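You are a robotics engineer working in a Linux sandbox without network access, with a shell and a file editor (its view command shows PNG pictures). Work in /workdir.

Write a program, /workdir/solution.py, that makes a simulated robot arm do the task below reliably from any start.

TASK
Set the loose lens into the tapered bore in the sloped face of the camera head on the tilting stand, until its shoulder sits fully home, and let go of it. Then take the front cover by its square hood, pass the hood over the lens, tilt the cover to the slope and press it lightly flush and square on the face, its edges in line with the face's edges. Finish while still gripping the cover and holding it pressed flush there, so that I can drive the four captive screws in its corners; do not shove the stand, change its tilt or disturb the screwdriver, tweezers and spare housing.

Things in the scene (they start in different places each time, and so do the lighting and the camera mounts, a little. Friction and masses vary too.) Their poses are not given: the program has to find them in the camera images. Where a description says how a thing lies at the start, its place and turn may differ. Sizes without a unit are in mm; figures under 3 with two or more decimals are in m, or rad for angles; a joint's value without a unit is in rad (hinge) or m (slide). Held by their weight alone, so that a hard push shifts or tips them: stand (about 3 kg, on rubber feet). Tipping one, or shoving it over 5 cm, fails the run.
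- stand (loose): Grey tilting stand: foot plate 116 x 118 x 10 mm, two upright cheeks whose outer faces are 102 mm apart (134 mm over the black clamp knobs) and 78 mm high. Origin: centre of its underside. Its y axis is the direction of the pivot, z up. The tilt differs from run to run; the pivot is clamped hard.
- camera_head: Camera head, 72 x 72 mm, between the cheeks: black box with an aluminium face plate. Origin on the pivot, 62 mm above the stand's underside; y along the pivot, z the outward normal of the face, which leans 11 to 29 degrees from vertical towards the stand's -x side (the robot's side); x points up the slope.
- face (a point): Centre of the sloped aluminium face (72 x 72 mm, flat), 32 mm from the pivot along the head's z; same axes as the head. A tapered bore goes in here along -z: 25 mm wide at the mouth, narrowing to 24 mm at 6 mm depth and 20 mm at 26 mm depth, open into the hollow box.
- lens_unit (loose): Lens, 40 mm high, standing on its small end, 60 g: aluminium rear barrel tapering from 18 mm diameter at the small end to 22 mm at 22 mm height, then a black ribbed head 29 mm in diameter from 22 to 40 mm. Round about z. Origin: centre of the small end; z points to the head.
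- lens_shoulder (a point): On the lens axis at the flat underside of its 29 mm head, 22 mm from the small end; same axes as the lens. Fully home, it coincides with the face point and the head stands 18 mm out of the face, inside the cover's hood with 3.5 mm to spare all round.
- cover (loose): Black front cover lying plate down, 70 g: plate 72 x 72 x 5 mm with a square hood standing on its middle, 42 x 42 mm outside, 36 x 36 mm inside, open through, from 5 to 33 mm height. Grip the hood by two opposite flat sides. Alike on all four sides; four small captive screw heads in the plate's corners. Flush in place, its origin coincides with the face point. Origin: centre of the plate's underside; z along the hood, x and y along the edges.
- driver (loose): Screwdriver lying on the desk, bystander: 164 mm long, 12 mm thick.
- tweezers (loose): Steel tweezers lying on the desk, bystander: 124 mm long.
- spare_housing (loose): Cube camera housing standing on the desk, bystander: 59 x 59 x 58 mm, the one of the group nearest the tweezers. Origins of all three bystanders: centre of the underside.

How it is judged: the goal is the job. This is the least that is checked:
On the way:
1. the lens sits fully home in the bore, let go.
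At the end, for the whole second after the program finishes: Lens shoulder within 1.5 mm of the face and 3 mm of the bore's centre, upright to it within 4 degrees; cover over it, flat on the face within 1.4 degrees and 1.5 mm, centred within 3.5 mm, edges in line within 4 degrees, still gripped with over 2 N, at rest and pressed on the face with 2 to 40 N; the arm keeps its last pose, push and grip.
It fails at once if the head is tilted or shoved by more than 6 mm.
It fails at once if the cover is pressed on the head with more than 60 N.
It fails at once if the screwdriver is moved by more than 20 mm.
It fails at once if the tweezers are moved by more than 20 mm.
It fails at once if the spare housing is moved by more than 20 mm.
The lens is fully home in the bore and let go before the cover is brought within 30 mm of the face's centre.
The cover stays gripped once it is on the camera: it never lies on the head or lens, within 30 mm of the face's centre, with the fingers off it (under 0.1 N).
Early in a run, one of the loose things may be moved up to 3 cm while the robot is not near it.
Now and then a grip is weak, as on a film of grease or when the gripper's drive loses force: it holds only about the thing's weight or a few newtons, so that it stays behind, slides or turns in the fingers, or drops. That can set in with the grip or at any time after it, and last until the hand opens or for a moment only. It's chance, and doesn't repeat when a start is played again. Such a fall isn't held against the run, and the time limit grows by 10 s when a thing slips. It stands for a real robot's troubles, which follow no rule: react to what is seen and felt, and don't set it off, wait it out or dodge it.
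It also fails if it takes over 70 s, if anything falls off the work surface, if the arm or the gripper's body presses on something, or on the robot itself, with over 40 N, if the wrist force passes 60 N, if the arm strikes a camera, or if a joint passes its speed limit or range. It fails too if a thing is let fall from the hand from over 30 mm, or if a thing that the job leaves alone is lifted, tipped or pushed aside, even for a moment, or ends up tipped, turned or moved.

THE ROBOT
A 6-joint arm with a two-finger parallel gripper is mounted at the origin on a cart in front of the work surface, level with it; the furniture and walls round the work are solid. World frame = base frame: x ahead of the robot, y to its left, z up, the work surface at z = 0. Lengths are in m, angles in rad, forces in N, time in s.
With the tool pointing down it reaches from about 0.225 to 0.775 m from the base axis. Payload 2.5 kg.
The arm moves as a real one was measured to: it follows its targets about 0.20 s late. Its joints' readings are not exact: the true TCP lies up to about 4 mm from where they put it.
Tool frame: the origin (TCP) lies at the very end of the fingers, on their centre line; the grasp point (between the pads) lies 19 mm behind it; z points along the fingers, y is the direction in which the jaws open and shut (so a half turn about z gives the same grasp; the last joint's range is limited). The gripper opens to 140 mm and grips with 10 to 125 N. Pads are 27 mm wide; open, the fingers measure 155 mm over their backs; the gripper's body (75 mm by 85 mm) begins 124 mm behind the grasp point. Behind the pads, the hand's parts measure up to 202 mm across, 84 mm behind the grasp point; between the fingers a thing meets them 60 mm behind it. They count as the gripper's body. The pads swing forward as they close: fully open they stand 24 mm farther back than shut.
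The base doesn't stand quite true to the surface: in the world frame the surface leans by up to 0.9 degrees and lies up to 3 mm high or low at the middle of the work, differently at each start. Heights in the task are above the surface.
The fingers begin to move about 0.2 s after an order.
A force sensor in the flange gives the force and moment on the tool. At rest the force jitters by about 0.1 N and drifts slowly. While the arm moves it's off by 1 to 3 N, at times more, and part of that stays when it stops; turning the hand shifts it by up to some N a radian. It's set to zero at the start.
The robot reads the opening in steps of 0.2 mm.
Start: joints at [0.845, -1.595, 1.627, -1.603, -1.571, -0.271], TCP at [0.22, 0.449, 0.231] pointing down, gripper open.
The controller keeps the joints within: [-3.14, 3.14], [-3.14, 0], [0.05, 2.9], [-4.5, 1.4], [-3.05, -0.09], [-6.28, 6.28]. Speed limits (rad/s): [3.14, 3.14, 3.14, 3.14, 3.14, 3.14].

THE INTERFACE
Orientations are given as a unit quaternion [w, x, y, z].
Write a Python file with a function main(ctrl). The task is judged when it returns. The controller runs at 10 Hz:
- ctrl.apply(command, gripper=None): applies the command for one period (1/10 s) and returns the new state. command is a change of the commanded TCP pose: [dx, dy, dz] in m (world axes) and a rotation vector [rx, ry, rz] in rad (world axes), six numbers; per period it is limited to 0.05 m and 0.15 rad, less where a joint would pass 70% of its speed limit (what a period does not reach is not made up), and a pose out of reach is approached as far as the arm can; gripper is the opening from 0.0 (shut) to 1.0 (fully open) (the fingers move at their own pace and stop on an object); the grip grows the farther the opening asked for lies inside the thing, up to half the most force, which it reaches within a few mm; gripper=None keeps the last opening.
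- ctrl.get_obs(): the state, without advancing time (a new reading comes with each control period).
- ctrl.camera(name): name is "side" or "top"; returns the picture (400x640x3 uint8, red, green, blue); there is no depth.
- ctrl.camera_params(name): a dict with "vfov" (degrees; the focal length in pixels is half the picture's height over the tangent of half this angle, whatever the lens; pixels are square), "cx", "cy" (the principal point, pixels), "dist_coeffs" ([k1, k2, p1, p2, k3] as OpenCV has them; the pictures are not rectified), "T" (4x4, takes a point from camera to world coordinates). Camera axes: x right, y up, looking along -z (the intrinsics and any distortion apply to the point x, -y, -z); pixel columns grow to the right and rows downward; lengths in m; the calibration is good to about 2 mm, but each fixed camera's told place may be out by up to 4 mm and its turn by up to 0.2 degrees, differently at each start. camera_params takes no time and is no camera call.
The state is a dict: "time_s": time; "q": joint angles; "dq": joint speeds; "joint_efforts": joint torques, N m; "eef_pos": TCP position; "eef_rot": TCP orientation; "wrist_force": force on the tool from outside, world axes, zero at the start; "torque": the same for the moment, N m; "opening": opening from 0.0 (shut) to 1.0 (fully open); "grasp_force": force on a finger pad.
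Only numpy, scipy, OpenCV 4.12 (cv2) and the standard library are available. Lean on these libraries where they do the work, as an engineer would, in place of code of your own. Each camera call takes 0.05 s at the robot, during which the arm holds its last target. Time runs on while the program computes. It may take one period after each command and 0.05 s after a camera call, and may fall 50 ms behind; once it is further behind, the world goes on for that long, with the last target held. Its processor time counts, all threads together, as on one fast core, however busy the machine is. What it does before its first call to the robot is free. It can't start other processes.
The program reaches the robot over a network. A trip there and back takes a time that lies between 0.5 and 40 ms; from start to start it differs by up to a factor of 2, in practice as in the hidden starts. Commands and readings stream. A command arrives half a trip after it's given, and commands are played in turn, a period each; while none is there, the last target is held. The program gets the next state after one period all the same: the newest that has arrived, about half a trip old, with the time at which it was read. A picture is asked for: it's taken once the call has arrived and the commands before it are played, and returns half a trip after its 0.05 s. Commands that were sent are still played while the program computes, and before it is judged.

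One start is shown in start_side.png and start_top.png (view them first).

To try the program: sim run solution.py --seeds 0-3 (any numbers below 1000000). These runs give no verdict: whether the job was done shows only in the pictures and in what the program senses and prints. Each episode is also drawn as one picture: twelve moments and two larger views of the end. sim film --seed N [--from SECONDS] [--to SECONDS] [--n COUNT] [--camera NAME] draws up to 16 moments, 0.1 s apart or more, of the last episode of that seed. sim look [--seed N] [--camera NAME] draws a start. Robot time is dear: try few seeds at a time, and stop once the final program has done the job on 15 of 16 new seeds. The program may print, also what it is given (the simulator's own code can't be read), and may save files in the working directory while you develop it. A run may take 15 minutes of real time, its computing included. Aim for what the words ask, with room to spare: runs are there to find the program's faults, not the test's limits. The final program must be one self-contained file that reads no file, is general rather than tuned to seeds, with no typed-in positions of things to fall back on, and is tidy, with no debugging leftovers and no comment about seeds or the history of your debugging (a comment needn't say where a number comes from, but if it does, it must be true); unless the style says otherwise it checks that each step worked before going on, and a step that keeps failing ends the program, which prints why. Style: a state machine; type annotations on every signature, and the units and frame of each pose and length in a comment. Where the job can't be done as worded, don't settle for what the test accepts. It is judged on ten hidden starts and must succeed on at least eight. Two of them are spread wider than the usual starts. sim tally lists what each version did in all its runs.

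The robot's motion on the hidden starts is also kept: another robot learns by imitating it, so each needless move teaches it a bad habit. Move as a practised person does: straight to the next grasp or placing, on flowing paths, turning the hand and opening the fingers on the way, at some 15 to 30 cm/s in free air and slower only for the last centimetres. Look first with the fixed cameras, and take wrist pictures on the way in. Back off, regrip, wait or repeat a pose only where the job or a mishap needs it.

View /workdir/start_side.png

View /workdir/start_top.png

```bash
cd /workdir; ls -la; sim --help; sim run --help; sim look --help; sim film --help; nproc; python3 -V; python3 -c "import cv2,scipy,numpy;print(cv2.__version__,scipy.__version__,numpy.__version__)"; python3 -c "import matplotlib"
```

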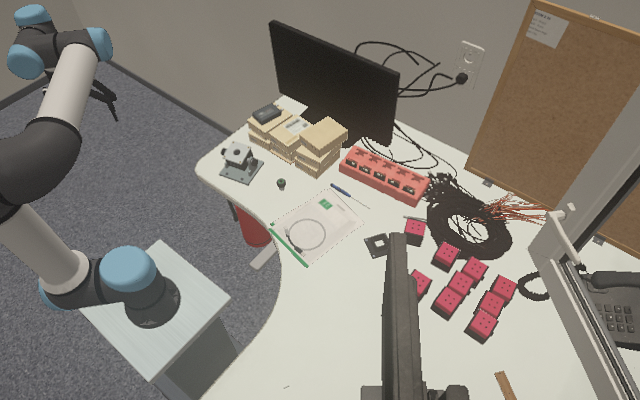

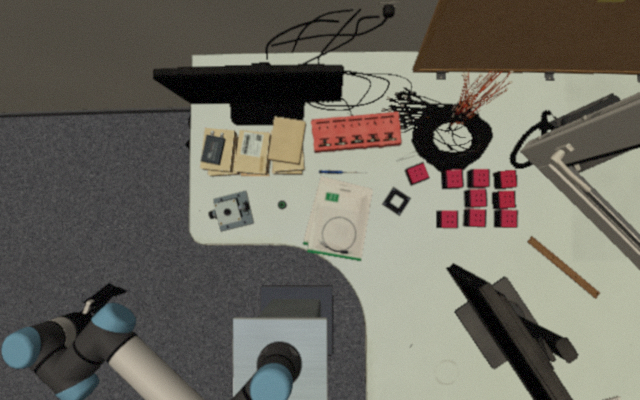

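```text
total 824
drwxr-xr-x  3 agent agent   4096 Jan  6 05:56 .
drwxr-xr-x 23 root  root    4096 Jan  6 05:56 ..
drwxr-xr-x  2 agent agent   4096 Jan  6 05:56 pics
-rw-r--r--  1 agent agent 395441 Jan  1  1970 start_side.png
-rw-r--r--  1 agent agent 432942 Jan  1  1970 start_top.png
usage: sim [-h] {run,look,film,tally} ...

positional arguments:
  {run,look,film,tally}

options:
  -h, --help            show this help message and exit
usage: sim run [-h] [--seeds SEEDS] [--film] program

positional arguments:
  program

options:
  -h, --help     show this help message and exit
  --seeds SEEDS
  --film
usage: sim look [-h] [--seed SEED] [--camera CAMERA]

options:
  -h, --help       show this help message and exit
  --seed SEED
  --camera CAMERA
usage: sim film [-h] [--seed SEED] [--from START] [--to STOP] [--n N]
                [--camera CAMERA]

options:
  -h, --help       show this help message and exit
  --seed SEED
  --from START
  --to STOP
  --n N
  --camera CAMERA
4
Python 3.13.15
4.12.0 1.16.1 2.3.5
Traceback (most recent call last):
  File "<string>", line 1, in <module>
    import matplotlib
ModuleNotFoundError: No module named 'matplotlib'
```

```bash
cd /workdir; mkdir -p data; cat > grab.py <<'E'
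import numpy as np, pickle, time, os
def main(ctrl):
    d={'obs':ctrl.get_obs()}
    for c in('top','side'):
        d[c+'_p']=ctrl.camera_params(c)
        d[c]=[ctrl.camera(c) for _ in range(4)]
    print({k:v for k,v in d.items() if k not in('top','side')}, ctrl.get_obs()['time_s'])
    pickle.dump(d,open('data/g_%d.pkl'%(time.time()*1000),'wb'))
E
time sim run grab.py --seeds 0-1; ls data pics; time sim look --seed 2; ls pics; sim tally
```

```text
seed 0: ran (1.87 s)
  peaks (forces smoothed over 0.04 s; joint_speed as a share of its limit): {'wrist_N': 0.02, 'joint_speed': 0.0}
  printed:
    {'obs': {'time_s': 0.0, 'q': array([ 0.844668, -1.594512,  1.627248, -1.603488, -1.5708  , -0.271368]), 'dq': array([ 5.50222152e-04,  9.20802166e-06, -6.10767041e-04, -1.61268069e-04,
           -1.90716655e-04, -1.51890990e-04]), 'joint_efforts': array([-3.61511763e-02, -2.30204916e+01, -2.36787971e+01, -2.61913723e+00,
           -1.95444535e-02,  1.64120102e-03]), 'eef_pos': array([0.219639  , 0.44916134, 0.23117984]), 'eef_rot': array([ 8.02815291e-06,  8.48306257e-01,  5.29505896e-01, -2.07397699e-05]), 'wrist_force': array([0., 0., 0.]), 'torque': array([-4.91877605e-05, -6.92087504e-04,  4.18650929e-04]), 'grasp_force': 0.0, 'opening': 1.0006857142857142}, 'top_p': {'vfov': 51.00851636528424, 'cx': 322.0706209203326, 'cy': 205.85827622304416, 'dist_coeffs': array([-0.06828268,  0.        ,  0.        ,  0.        ,  0.        ]), 'T': array([[ 0.00410952,  0.99841392, -0.05614945,  0.46252688],
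           [-0.99996934,  0.0037287 , -0.00688545, -0.15662055],
           [-0.00666516,  0.05617602,  0.99839863,  1.39814097],
           [ 0.        ,  0.        ,  0.        ,  1.        ]])}, 'side_p': {'vfov': 50.15036273623129, 'cx': 321.4731992961541, 'cy': 196.71809115149827, 'dist_coeffs': array([-0.06360247,  0.        ,  0.        ,  0.        ,  0.        ]), 'T': array([[ 0.62042091,  0.62448228, -0.47444681, -0.10423052],
           [-0.78397781,  0.47734894, -0.39688384, -0.69768287],
           [-0.02137024,  0.6181908 ,  0.78573752,  1.11811496],
           [ 0.        ,  0.        ,  0.        ,  1.        ]])}} 0.5583
seed 1: ran (1.8 s)
  peaks (forces smoothed over 0.04 s; joint_speed as a share of its limit): {'wrist_N': 0.02, 'joint_speed': 0.0}
  printed:
    {'obs': {'time_s': 0.0, 'q': array([ 0.844704, -1.594488,  1.6272  , -1.603524, -1.570788, -0.271284]), 'dq': array([-2.05518619e-04,  8.22552716e-05, -7.13485422e-04,  7.49248754e-05,
            6.62345635e-04,  5.35437435e-04]), 'joint_efforts': array([-3.49202052e-01, -2.23836072e+01, -2.37164138e+01, -2.64703707e+00,
           -2.05296208e-02,  3.80999828e-03]), 'eef_pos': array([0.21964041, 0.44919527, 0.23119548]), 'eef_rot': array([-6.20962137e-06,  8.48318965e-01,  5.29485537e-01,  6.33930756e-06]), 'wrist_force': array([0., 0., 0.]), 'torque': array([0.00802169, 0.00534748, 0.00302266]), 'grasp_force': 0.0, 'opening': 1.0006857142857142}, 'top_p': {'vfov': 51.00851636528424, 'cx': 322.0706209203326, 'cy': 205.85827622304416, 'dist_coeffs': array([-0.06828268,  0.        ,  0.        ,  0.        ,  0.        ]), 'T': array([[-0.01928695,  0.99962891, -0.019237  ,  0.48171187],
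           [-0.99977921, -0.01912223,  0.0087104 , -0.15524934],
           [ 0.00833931,  0.01940075,  0.99977701,  1.39298222],
           [ 0.        ,  0.        ,  0.        ,  1.        ]])}, 'side_p': {'vfov': 50.15036273623129, 'cx': 321.4731992961541, 'cy': 196.71809115149827, 'dist_coeffs': array([-0.06360247,  0.        ,  0.        ,  0.        ,  0.        ]), 'T': array([[ 0.62935309,  0.63668895, -0.44558037, -0.07274571],
           [-0.7770126 ,  0.50604479, -0.37439296, -0.682188  ],
           [-0.01288824,  0.58184693,  0.81319619,  1.15049022],
           [ 0.        ,  0.        ,  0.        ,  1.        ]])}} 0.4917
2 run
data:
g_1799215239388.pkl
g_1799215239415.pkl

pics:
picture: /workdir/pics/look_1.png
look_1.png
version 1, grab.py: 2 runs, on seeds 0-1; peak wrist force 0 N, highest fall 0 mm, largest shift of a thing to be left alone 0 mm
The program as it stands hasn't run.

real	0m12.716s
user	0m0.043s
sys	0m0.000s

real	0m3.664s
user	0m0.035s
sys	0m0.012s
```

```bash
cd /workdir; mv data/g_*388.pkl data/s0.pkl; mv data/g_*415.pkl data/s1.pkl; python3 -c "
import pickle,cv2,numpy as np
print(cv2.imread('pics/look_1.png').shape)
for s in (0,1):
  d=pickle.load(open(f'data/s{s}.pkl','rb')); print(d['top_p']['T'][:,3])
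  for c in ('top','side'):
    a=np.array(d[c],float); print(c,a.std(0,ddof=1).mean())
    m=a.mean(0)[...,::-1]
    crop=m[110:290,170:470] if c=='top' else m[110:290,170:470]
    cv2.imwrite(f'pics/z{s}{c}.png',cv2.resize(crop,None,fx=5,fy=5,interpolation=cv2.INTER_NEAREST))
"
```

View /workdir/pics/look_1.png

View /workdir/pics/z0top.png

View /workdir/pics/z0side.png

```text
(400, 640, 3)
[ 0.48171187 -0.15524934  1.39298222  1.        ]
top 2.2373999357625007
side 1.0204301326720522
[ 0.46252688 -0.15662055  1.39814097  1.        ]
top 2.178758473456291
side 1.0183266622119556
[ WARN:0@0.129] global loadsave.cpp:1063 imwrite_ Unsupported depth image for selected encoder is fallbacked to CV_8U.
```

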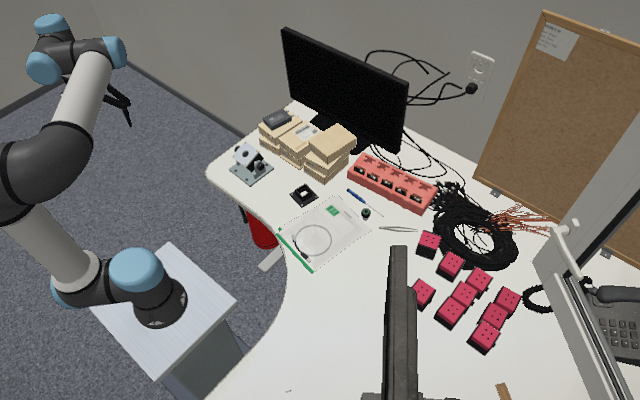

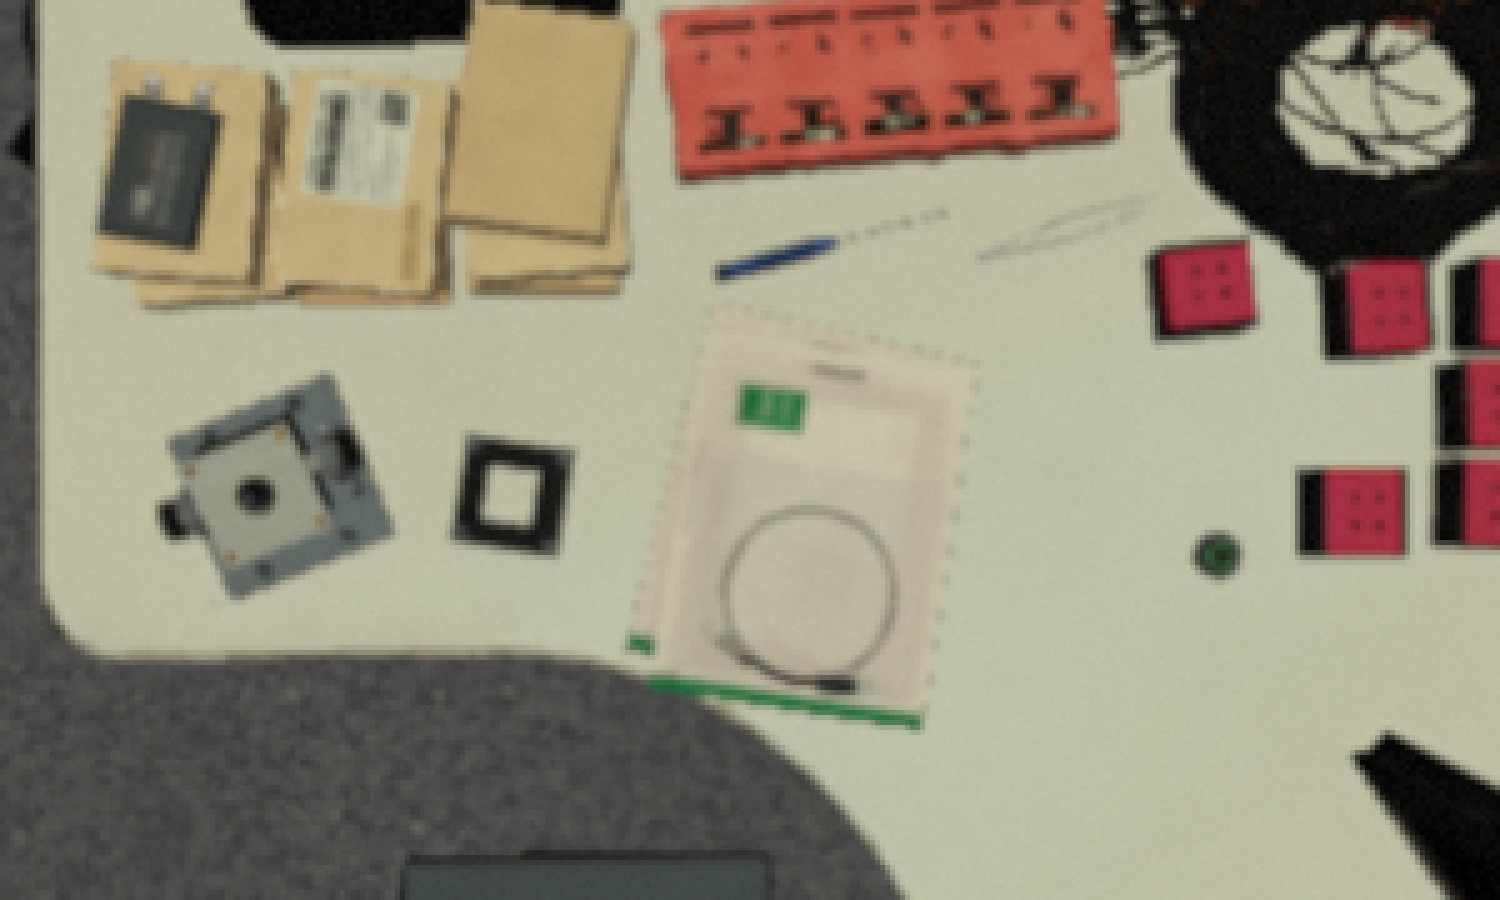

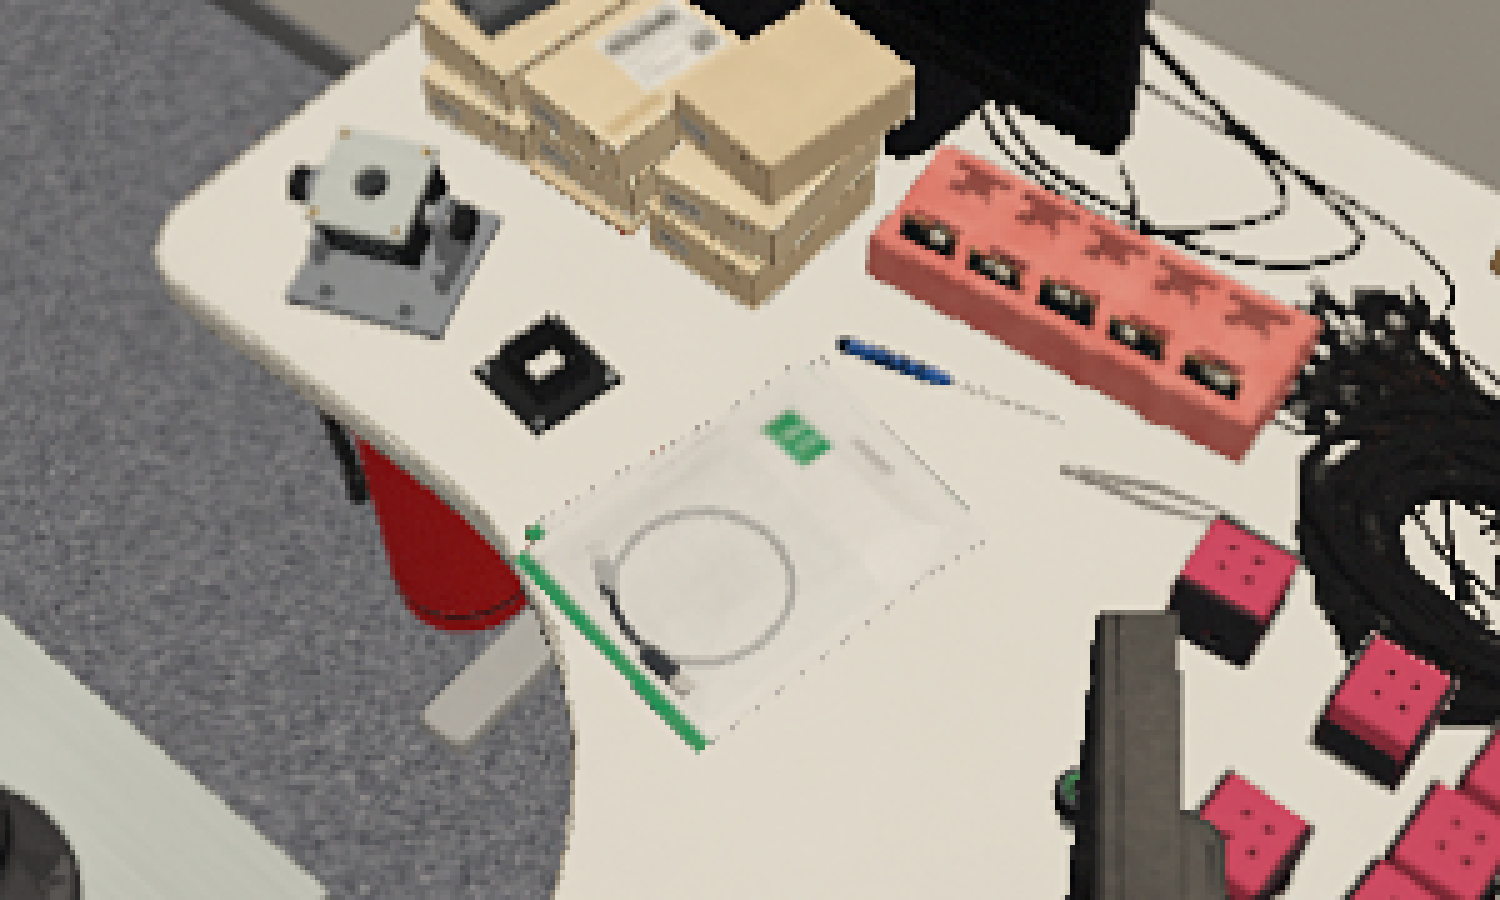

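```bash
cd /workdir; mv data/s0.pkl data/t; mv data/s1.pkl data/s0.pkl; mv data/t data/s1.pkl; mkdir -p looks; for s in $(seq 0 23); do for c in top side; do f=$(sim look --seed $s --camera $c | awk '{print $2}'); mv $f looks/${c}_$s.png; done; done; python3 -c "
import cv2,numpy as np
for c in ('top','side'):
  ims=[cv2.imread(f'looks/{c}_{s}.png')[110:300,170:490].copy() for s in range(24)]
  for s,i in enumerate(ims): cv2.putText(i,str(s),(3,180),0,.6,(0,255,255),2)
  cv2.imwrite(f'pics/m_{c}.png',cv2.resize(np.vstack([np.hstack(ims[i*4:i*4+4]) for i in range(6)]),None,fx=1.5,fy=1.5))
"; sim tally
```

View /workdir/pics/m_top.png

View /workdir/pics/m_side.png

```text
version 1, grab.py: 2 runs, on seeds 0-1; peak wrist force 0 N, highest fall 0 mm, largest shift of a thing to be left alone 0 mm
The program as it stands hasn't run.
```

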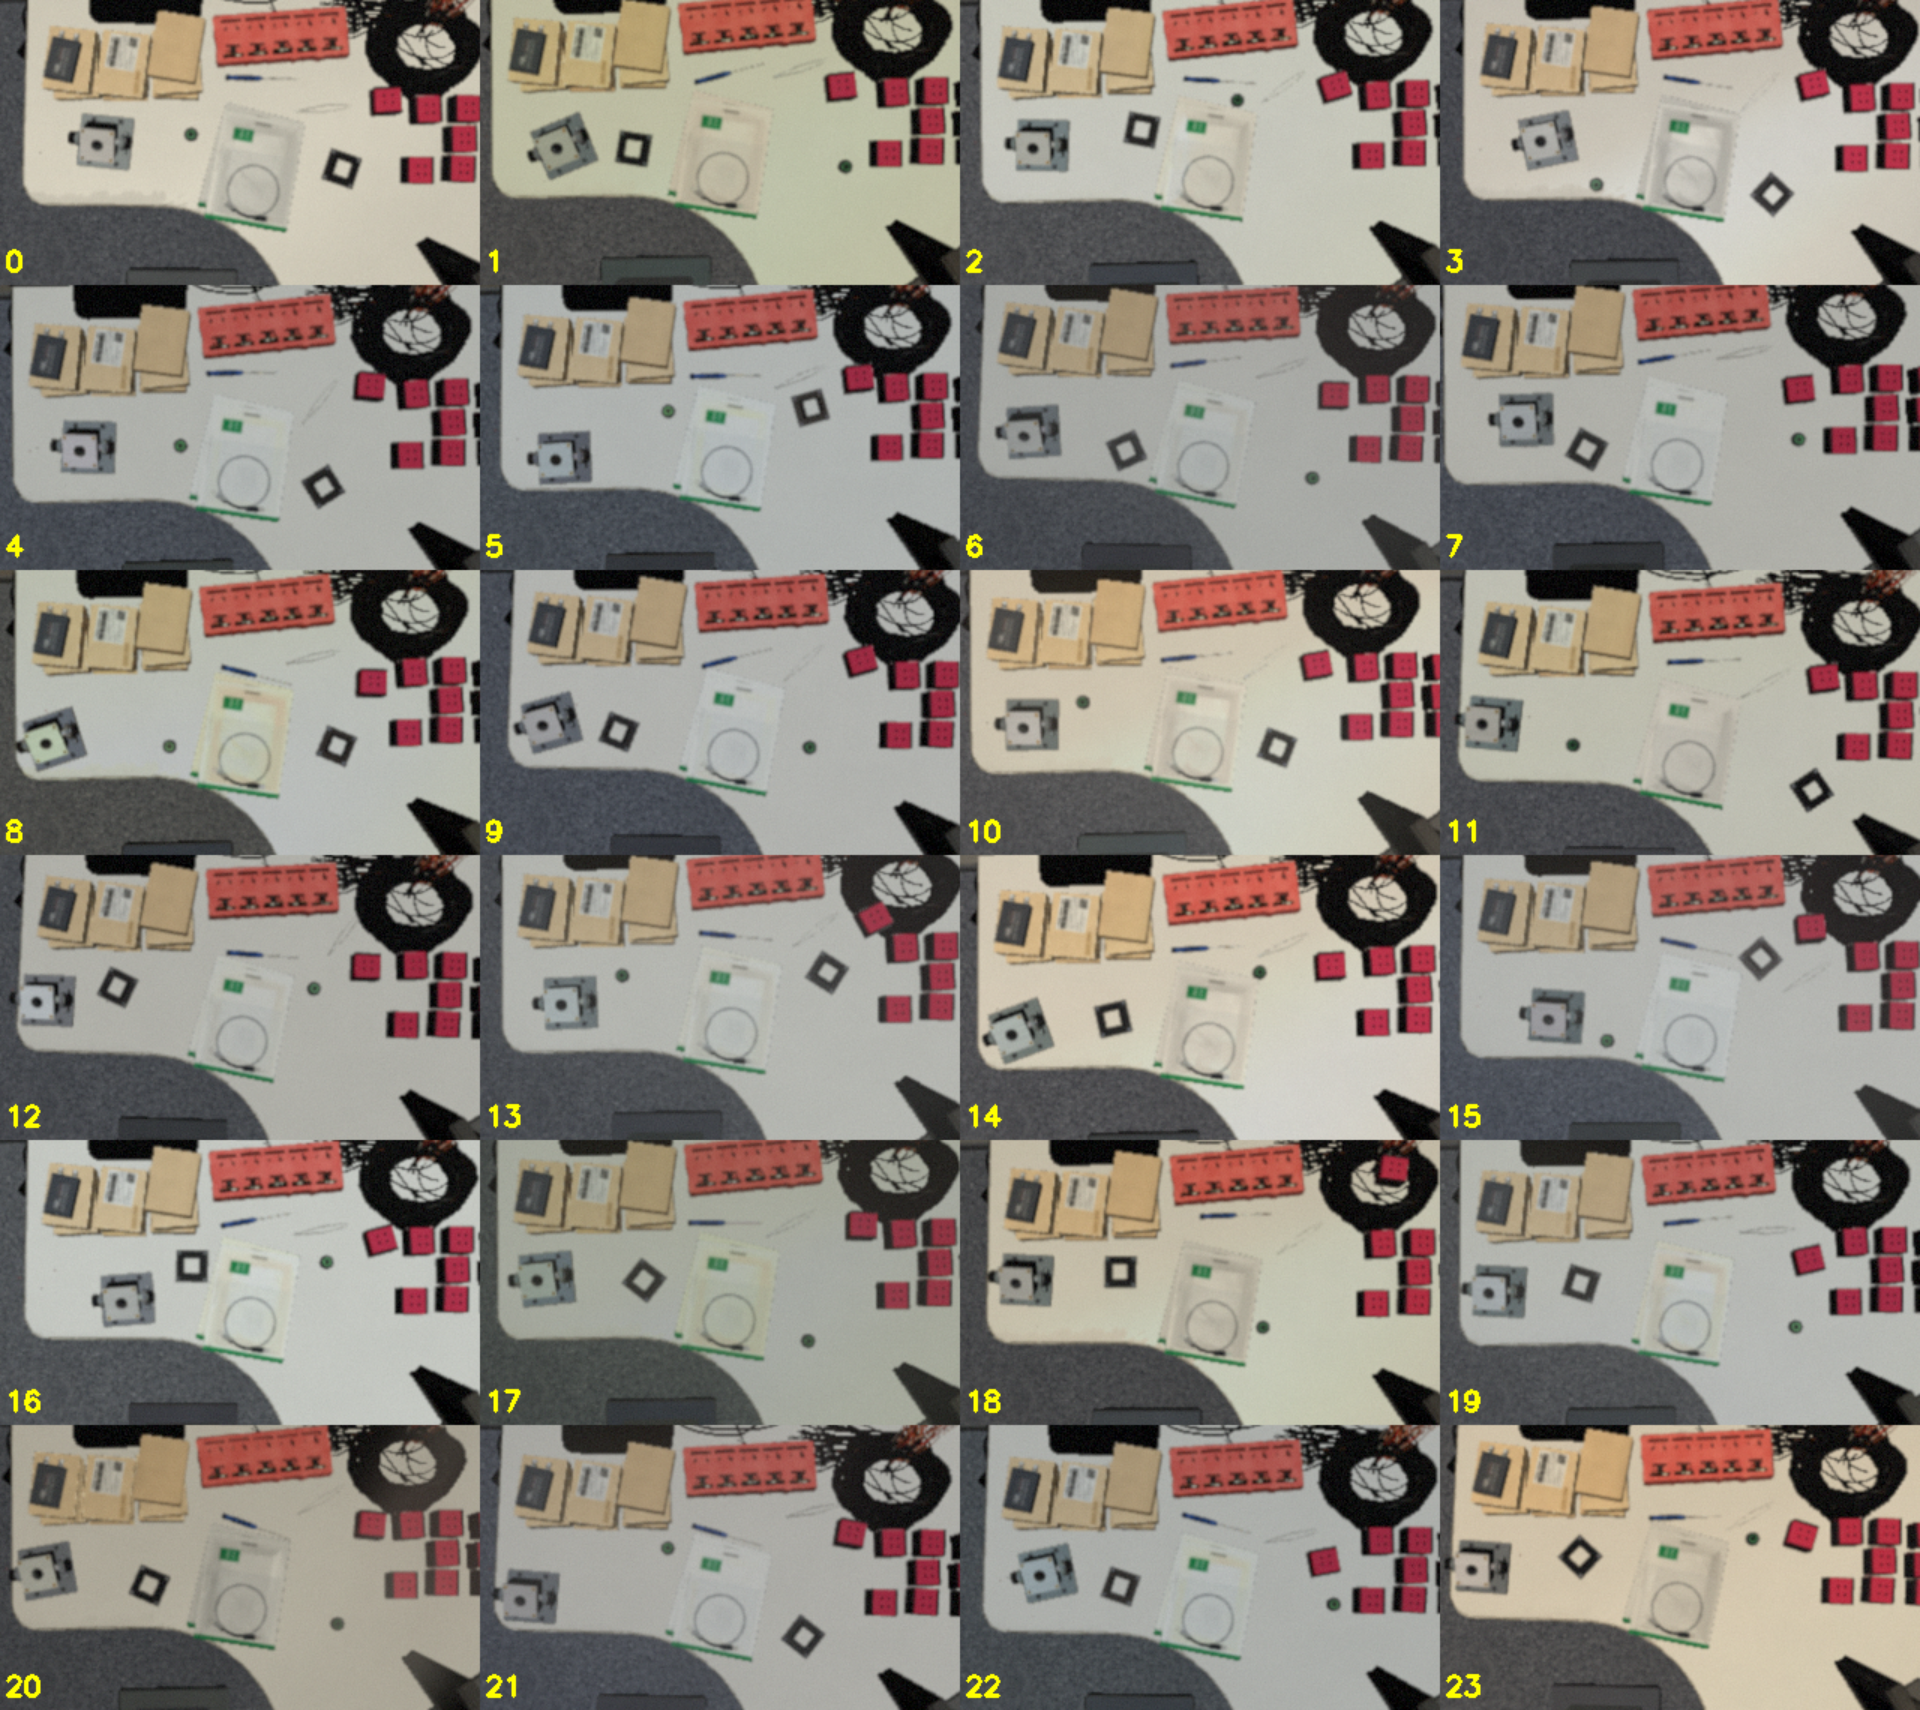

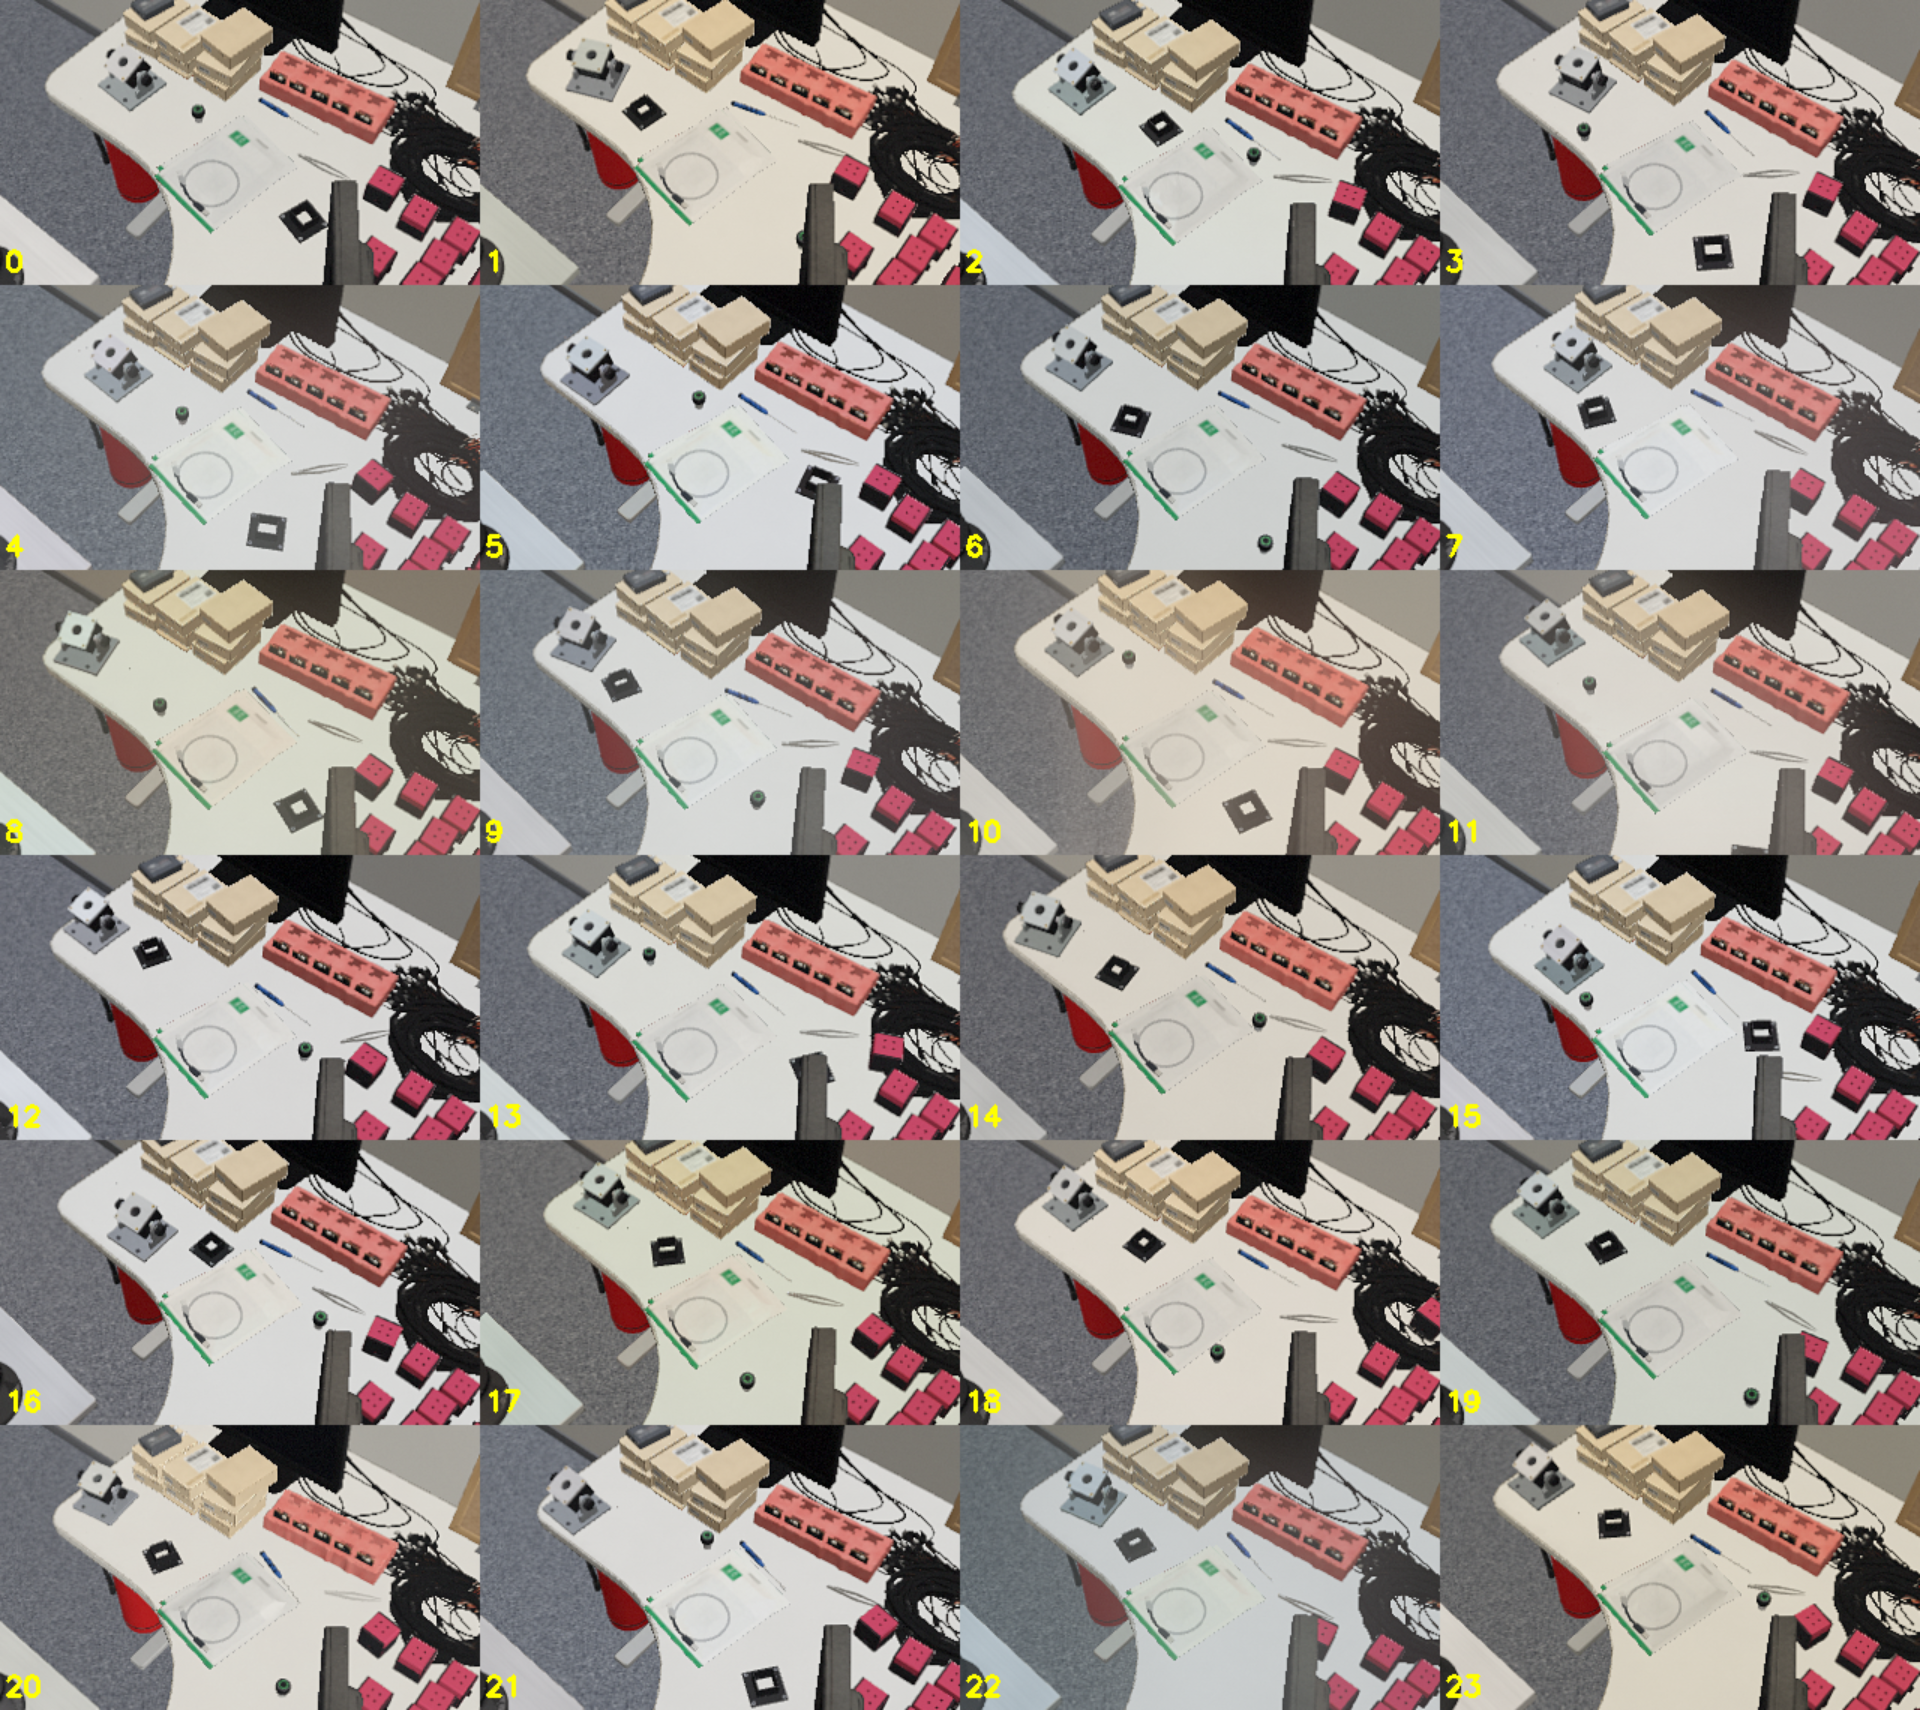

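```bash
cd /workdir; sim film --seed 0 --n 2; python3 -c "
import cv2,numpy as np
T={0:(100,142),1:(563-480,147),5:(563-480,457-285),14:(1017-960,1030-855),16:(125,1300-1140),3:(1543-1440,142)}
S={0:(130,75),1:(595-480,70),5:(595-480,367-285),14:(1045-960,922-855),16:(138,1225-1140),3:(1580-1440,78)}
rows=[]
for c,D in(('top',T),('side',S)):
  r=[]
  for s,(x,y) in D.items():
    x=int(170+x/1.5);y=int(110+y/1.5)
    r.append(cv2.resize(cv2.imread(f'looks/{c}_{s}.png')[y-28:y+28,x-28:x+28],None,fx=10,fy=10,interpolation=cv2.INTER_NEAREST))
  cv2.imwrite(f'pics/st_{c}.png',np.vstack([np.hstack(r[:3]),np.hstack(r[3:])]))
"; ls pics
```

View /workdir/pics/st_top.png

View /workdir/pics/st_side.png

```text
picture: /workdir/pics/part_0_0.png
look_1.png
m_side.png
m_top.png
part_0_0.png
st_side.png
st_top.png
z0side.png
z0top.png
z1side.png
z1top.png
```

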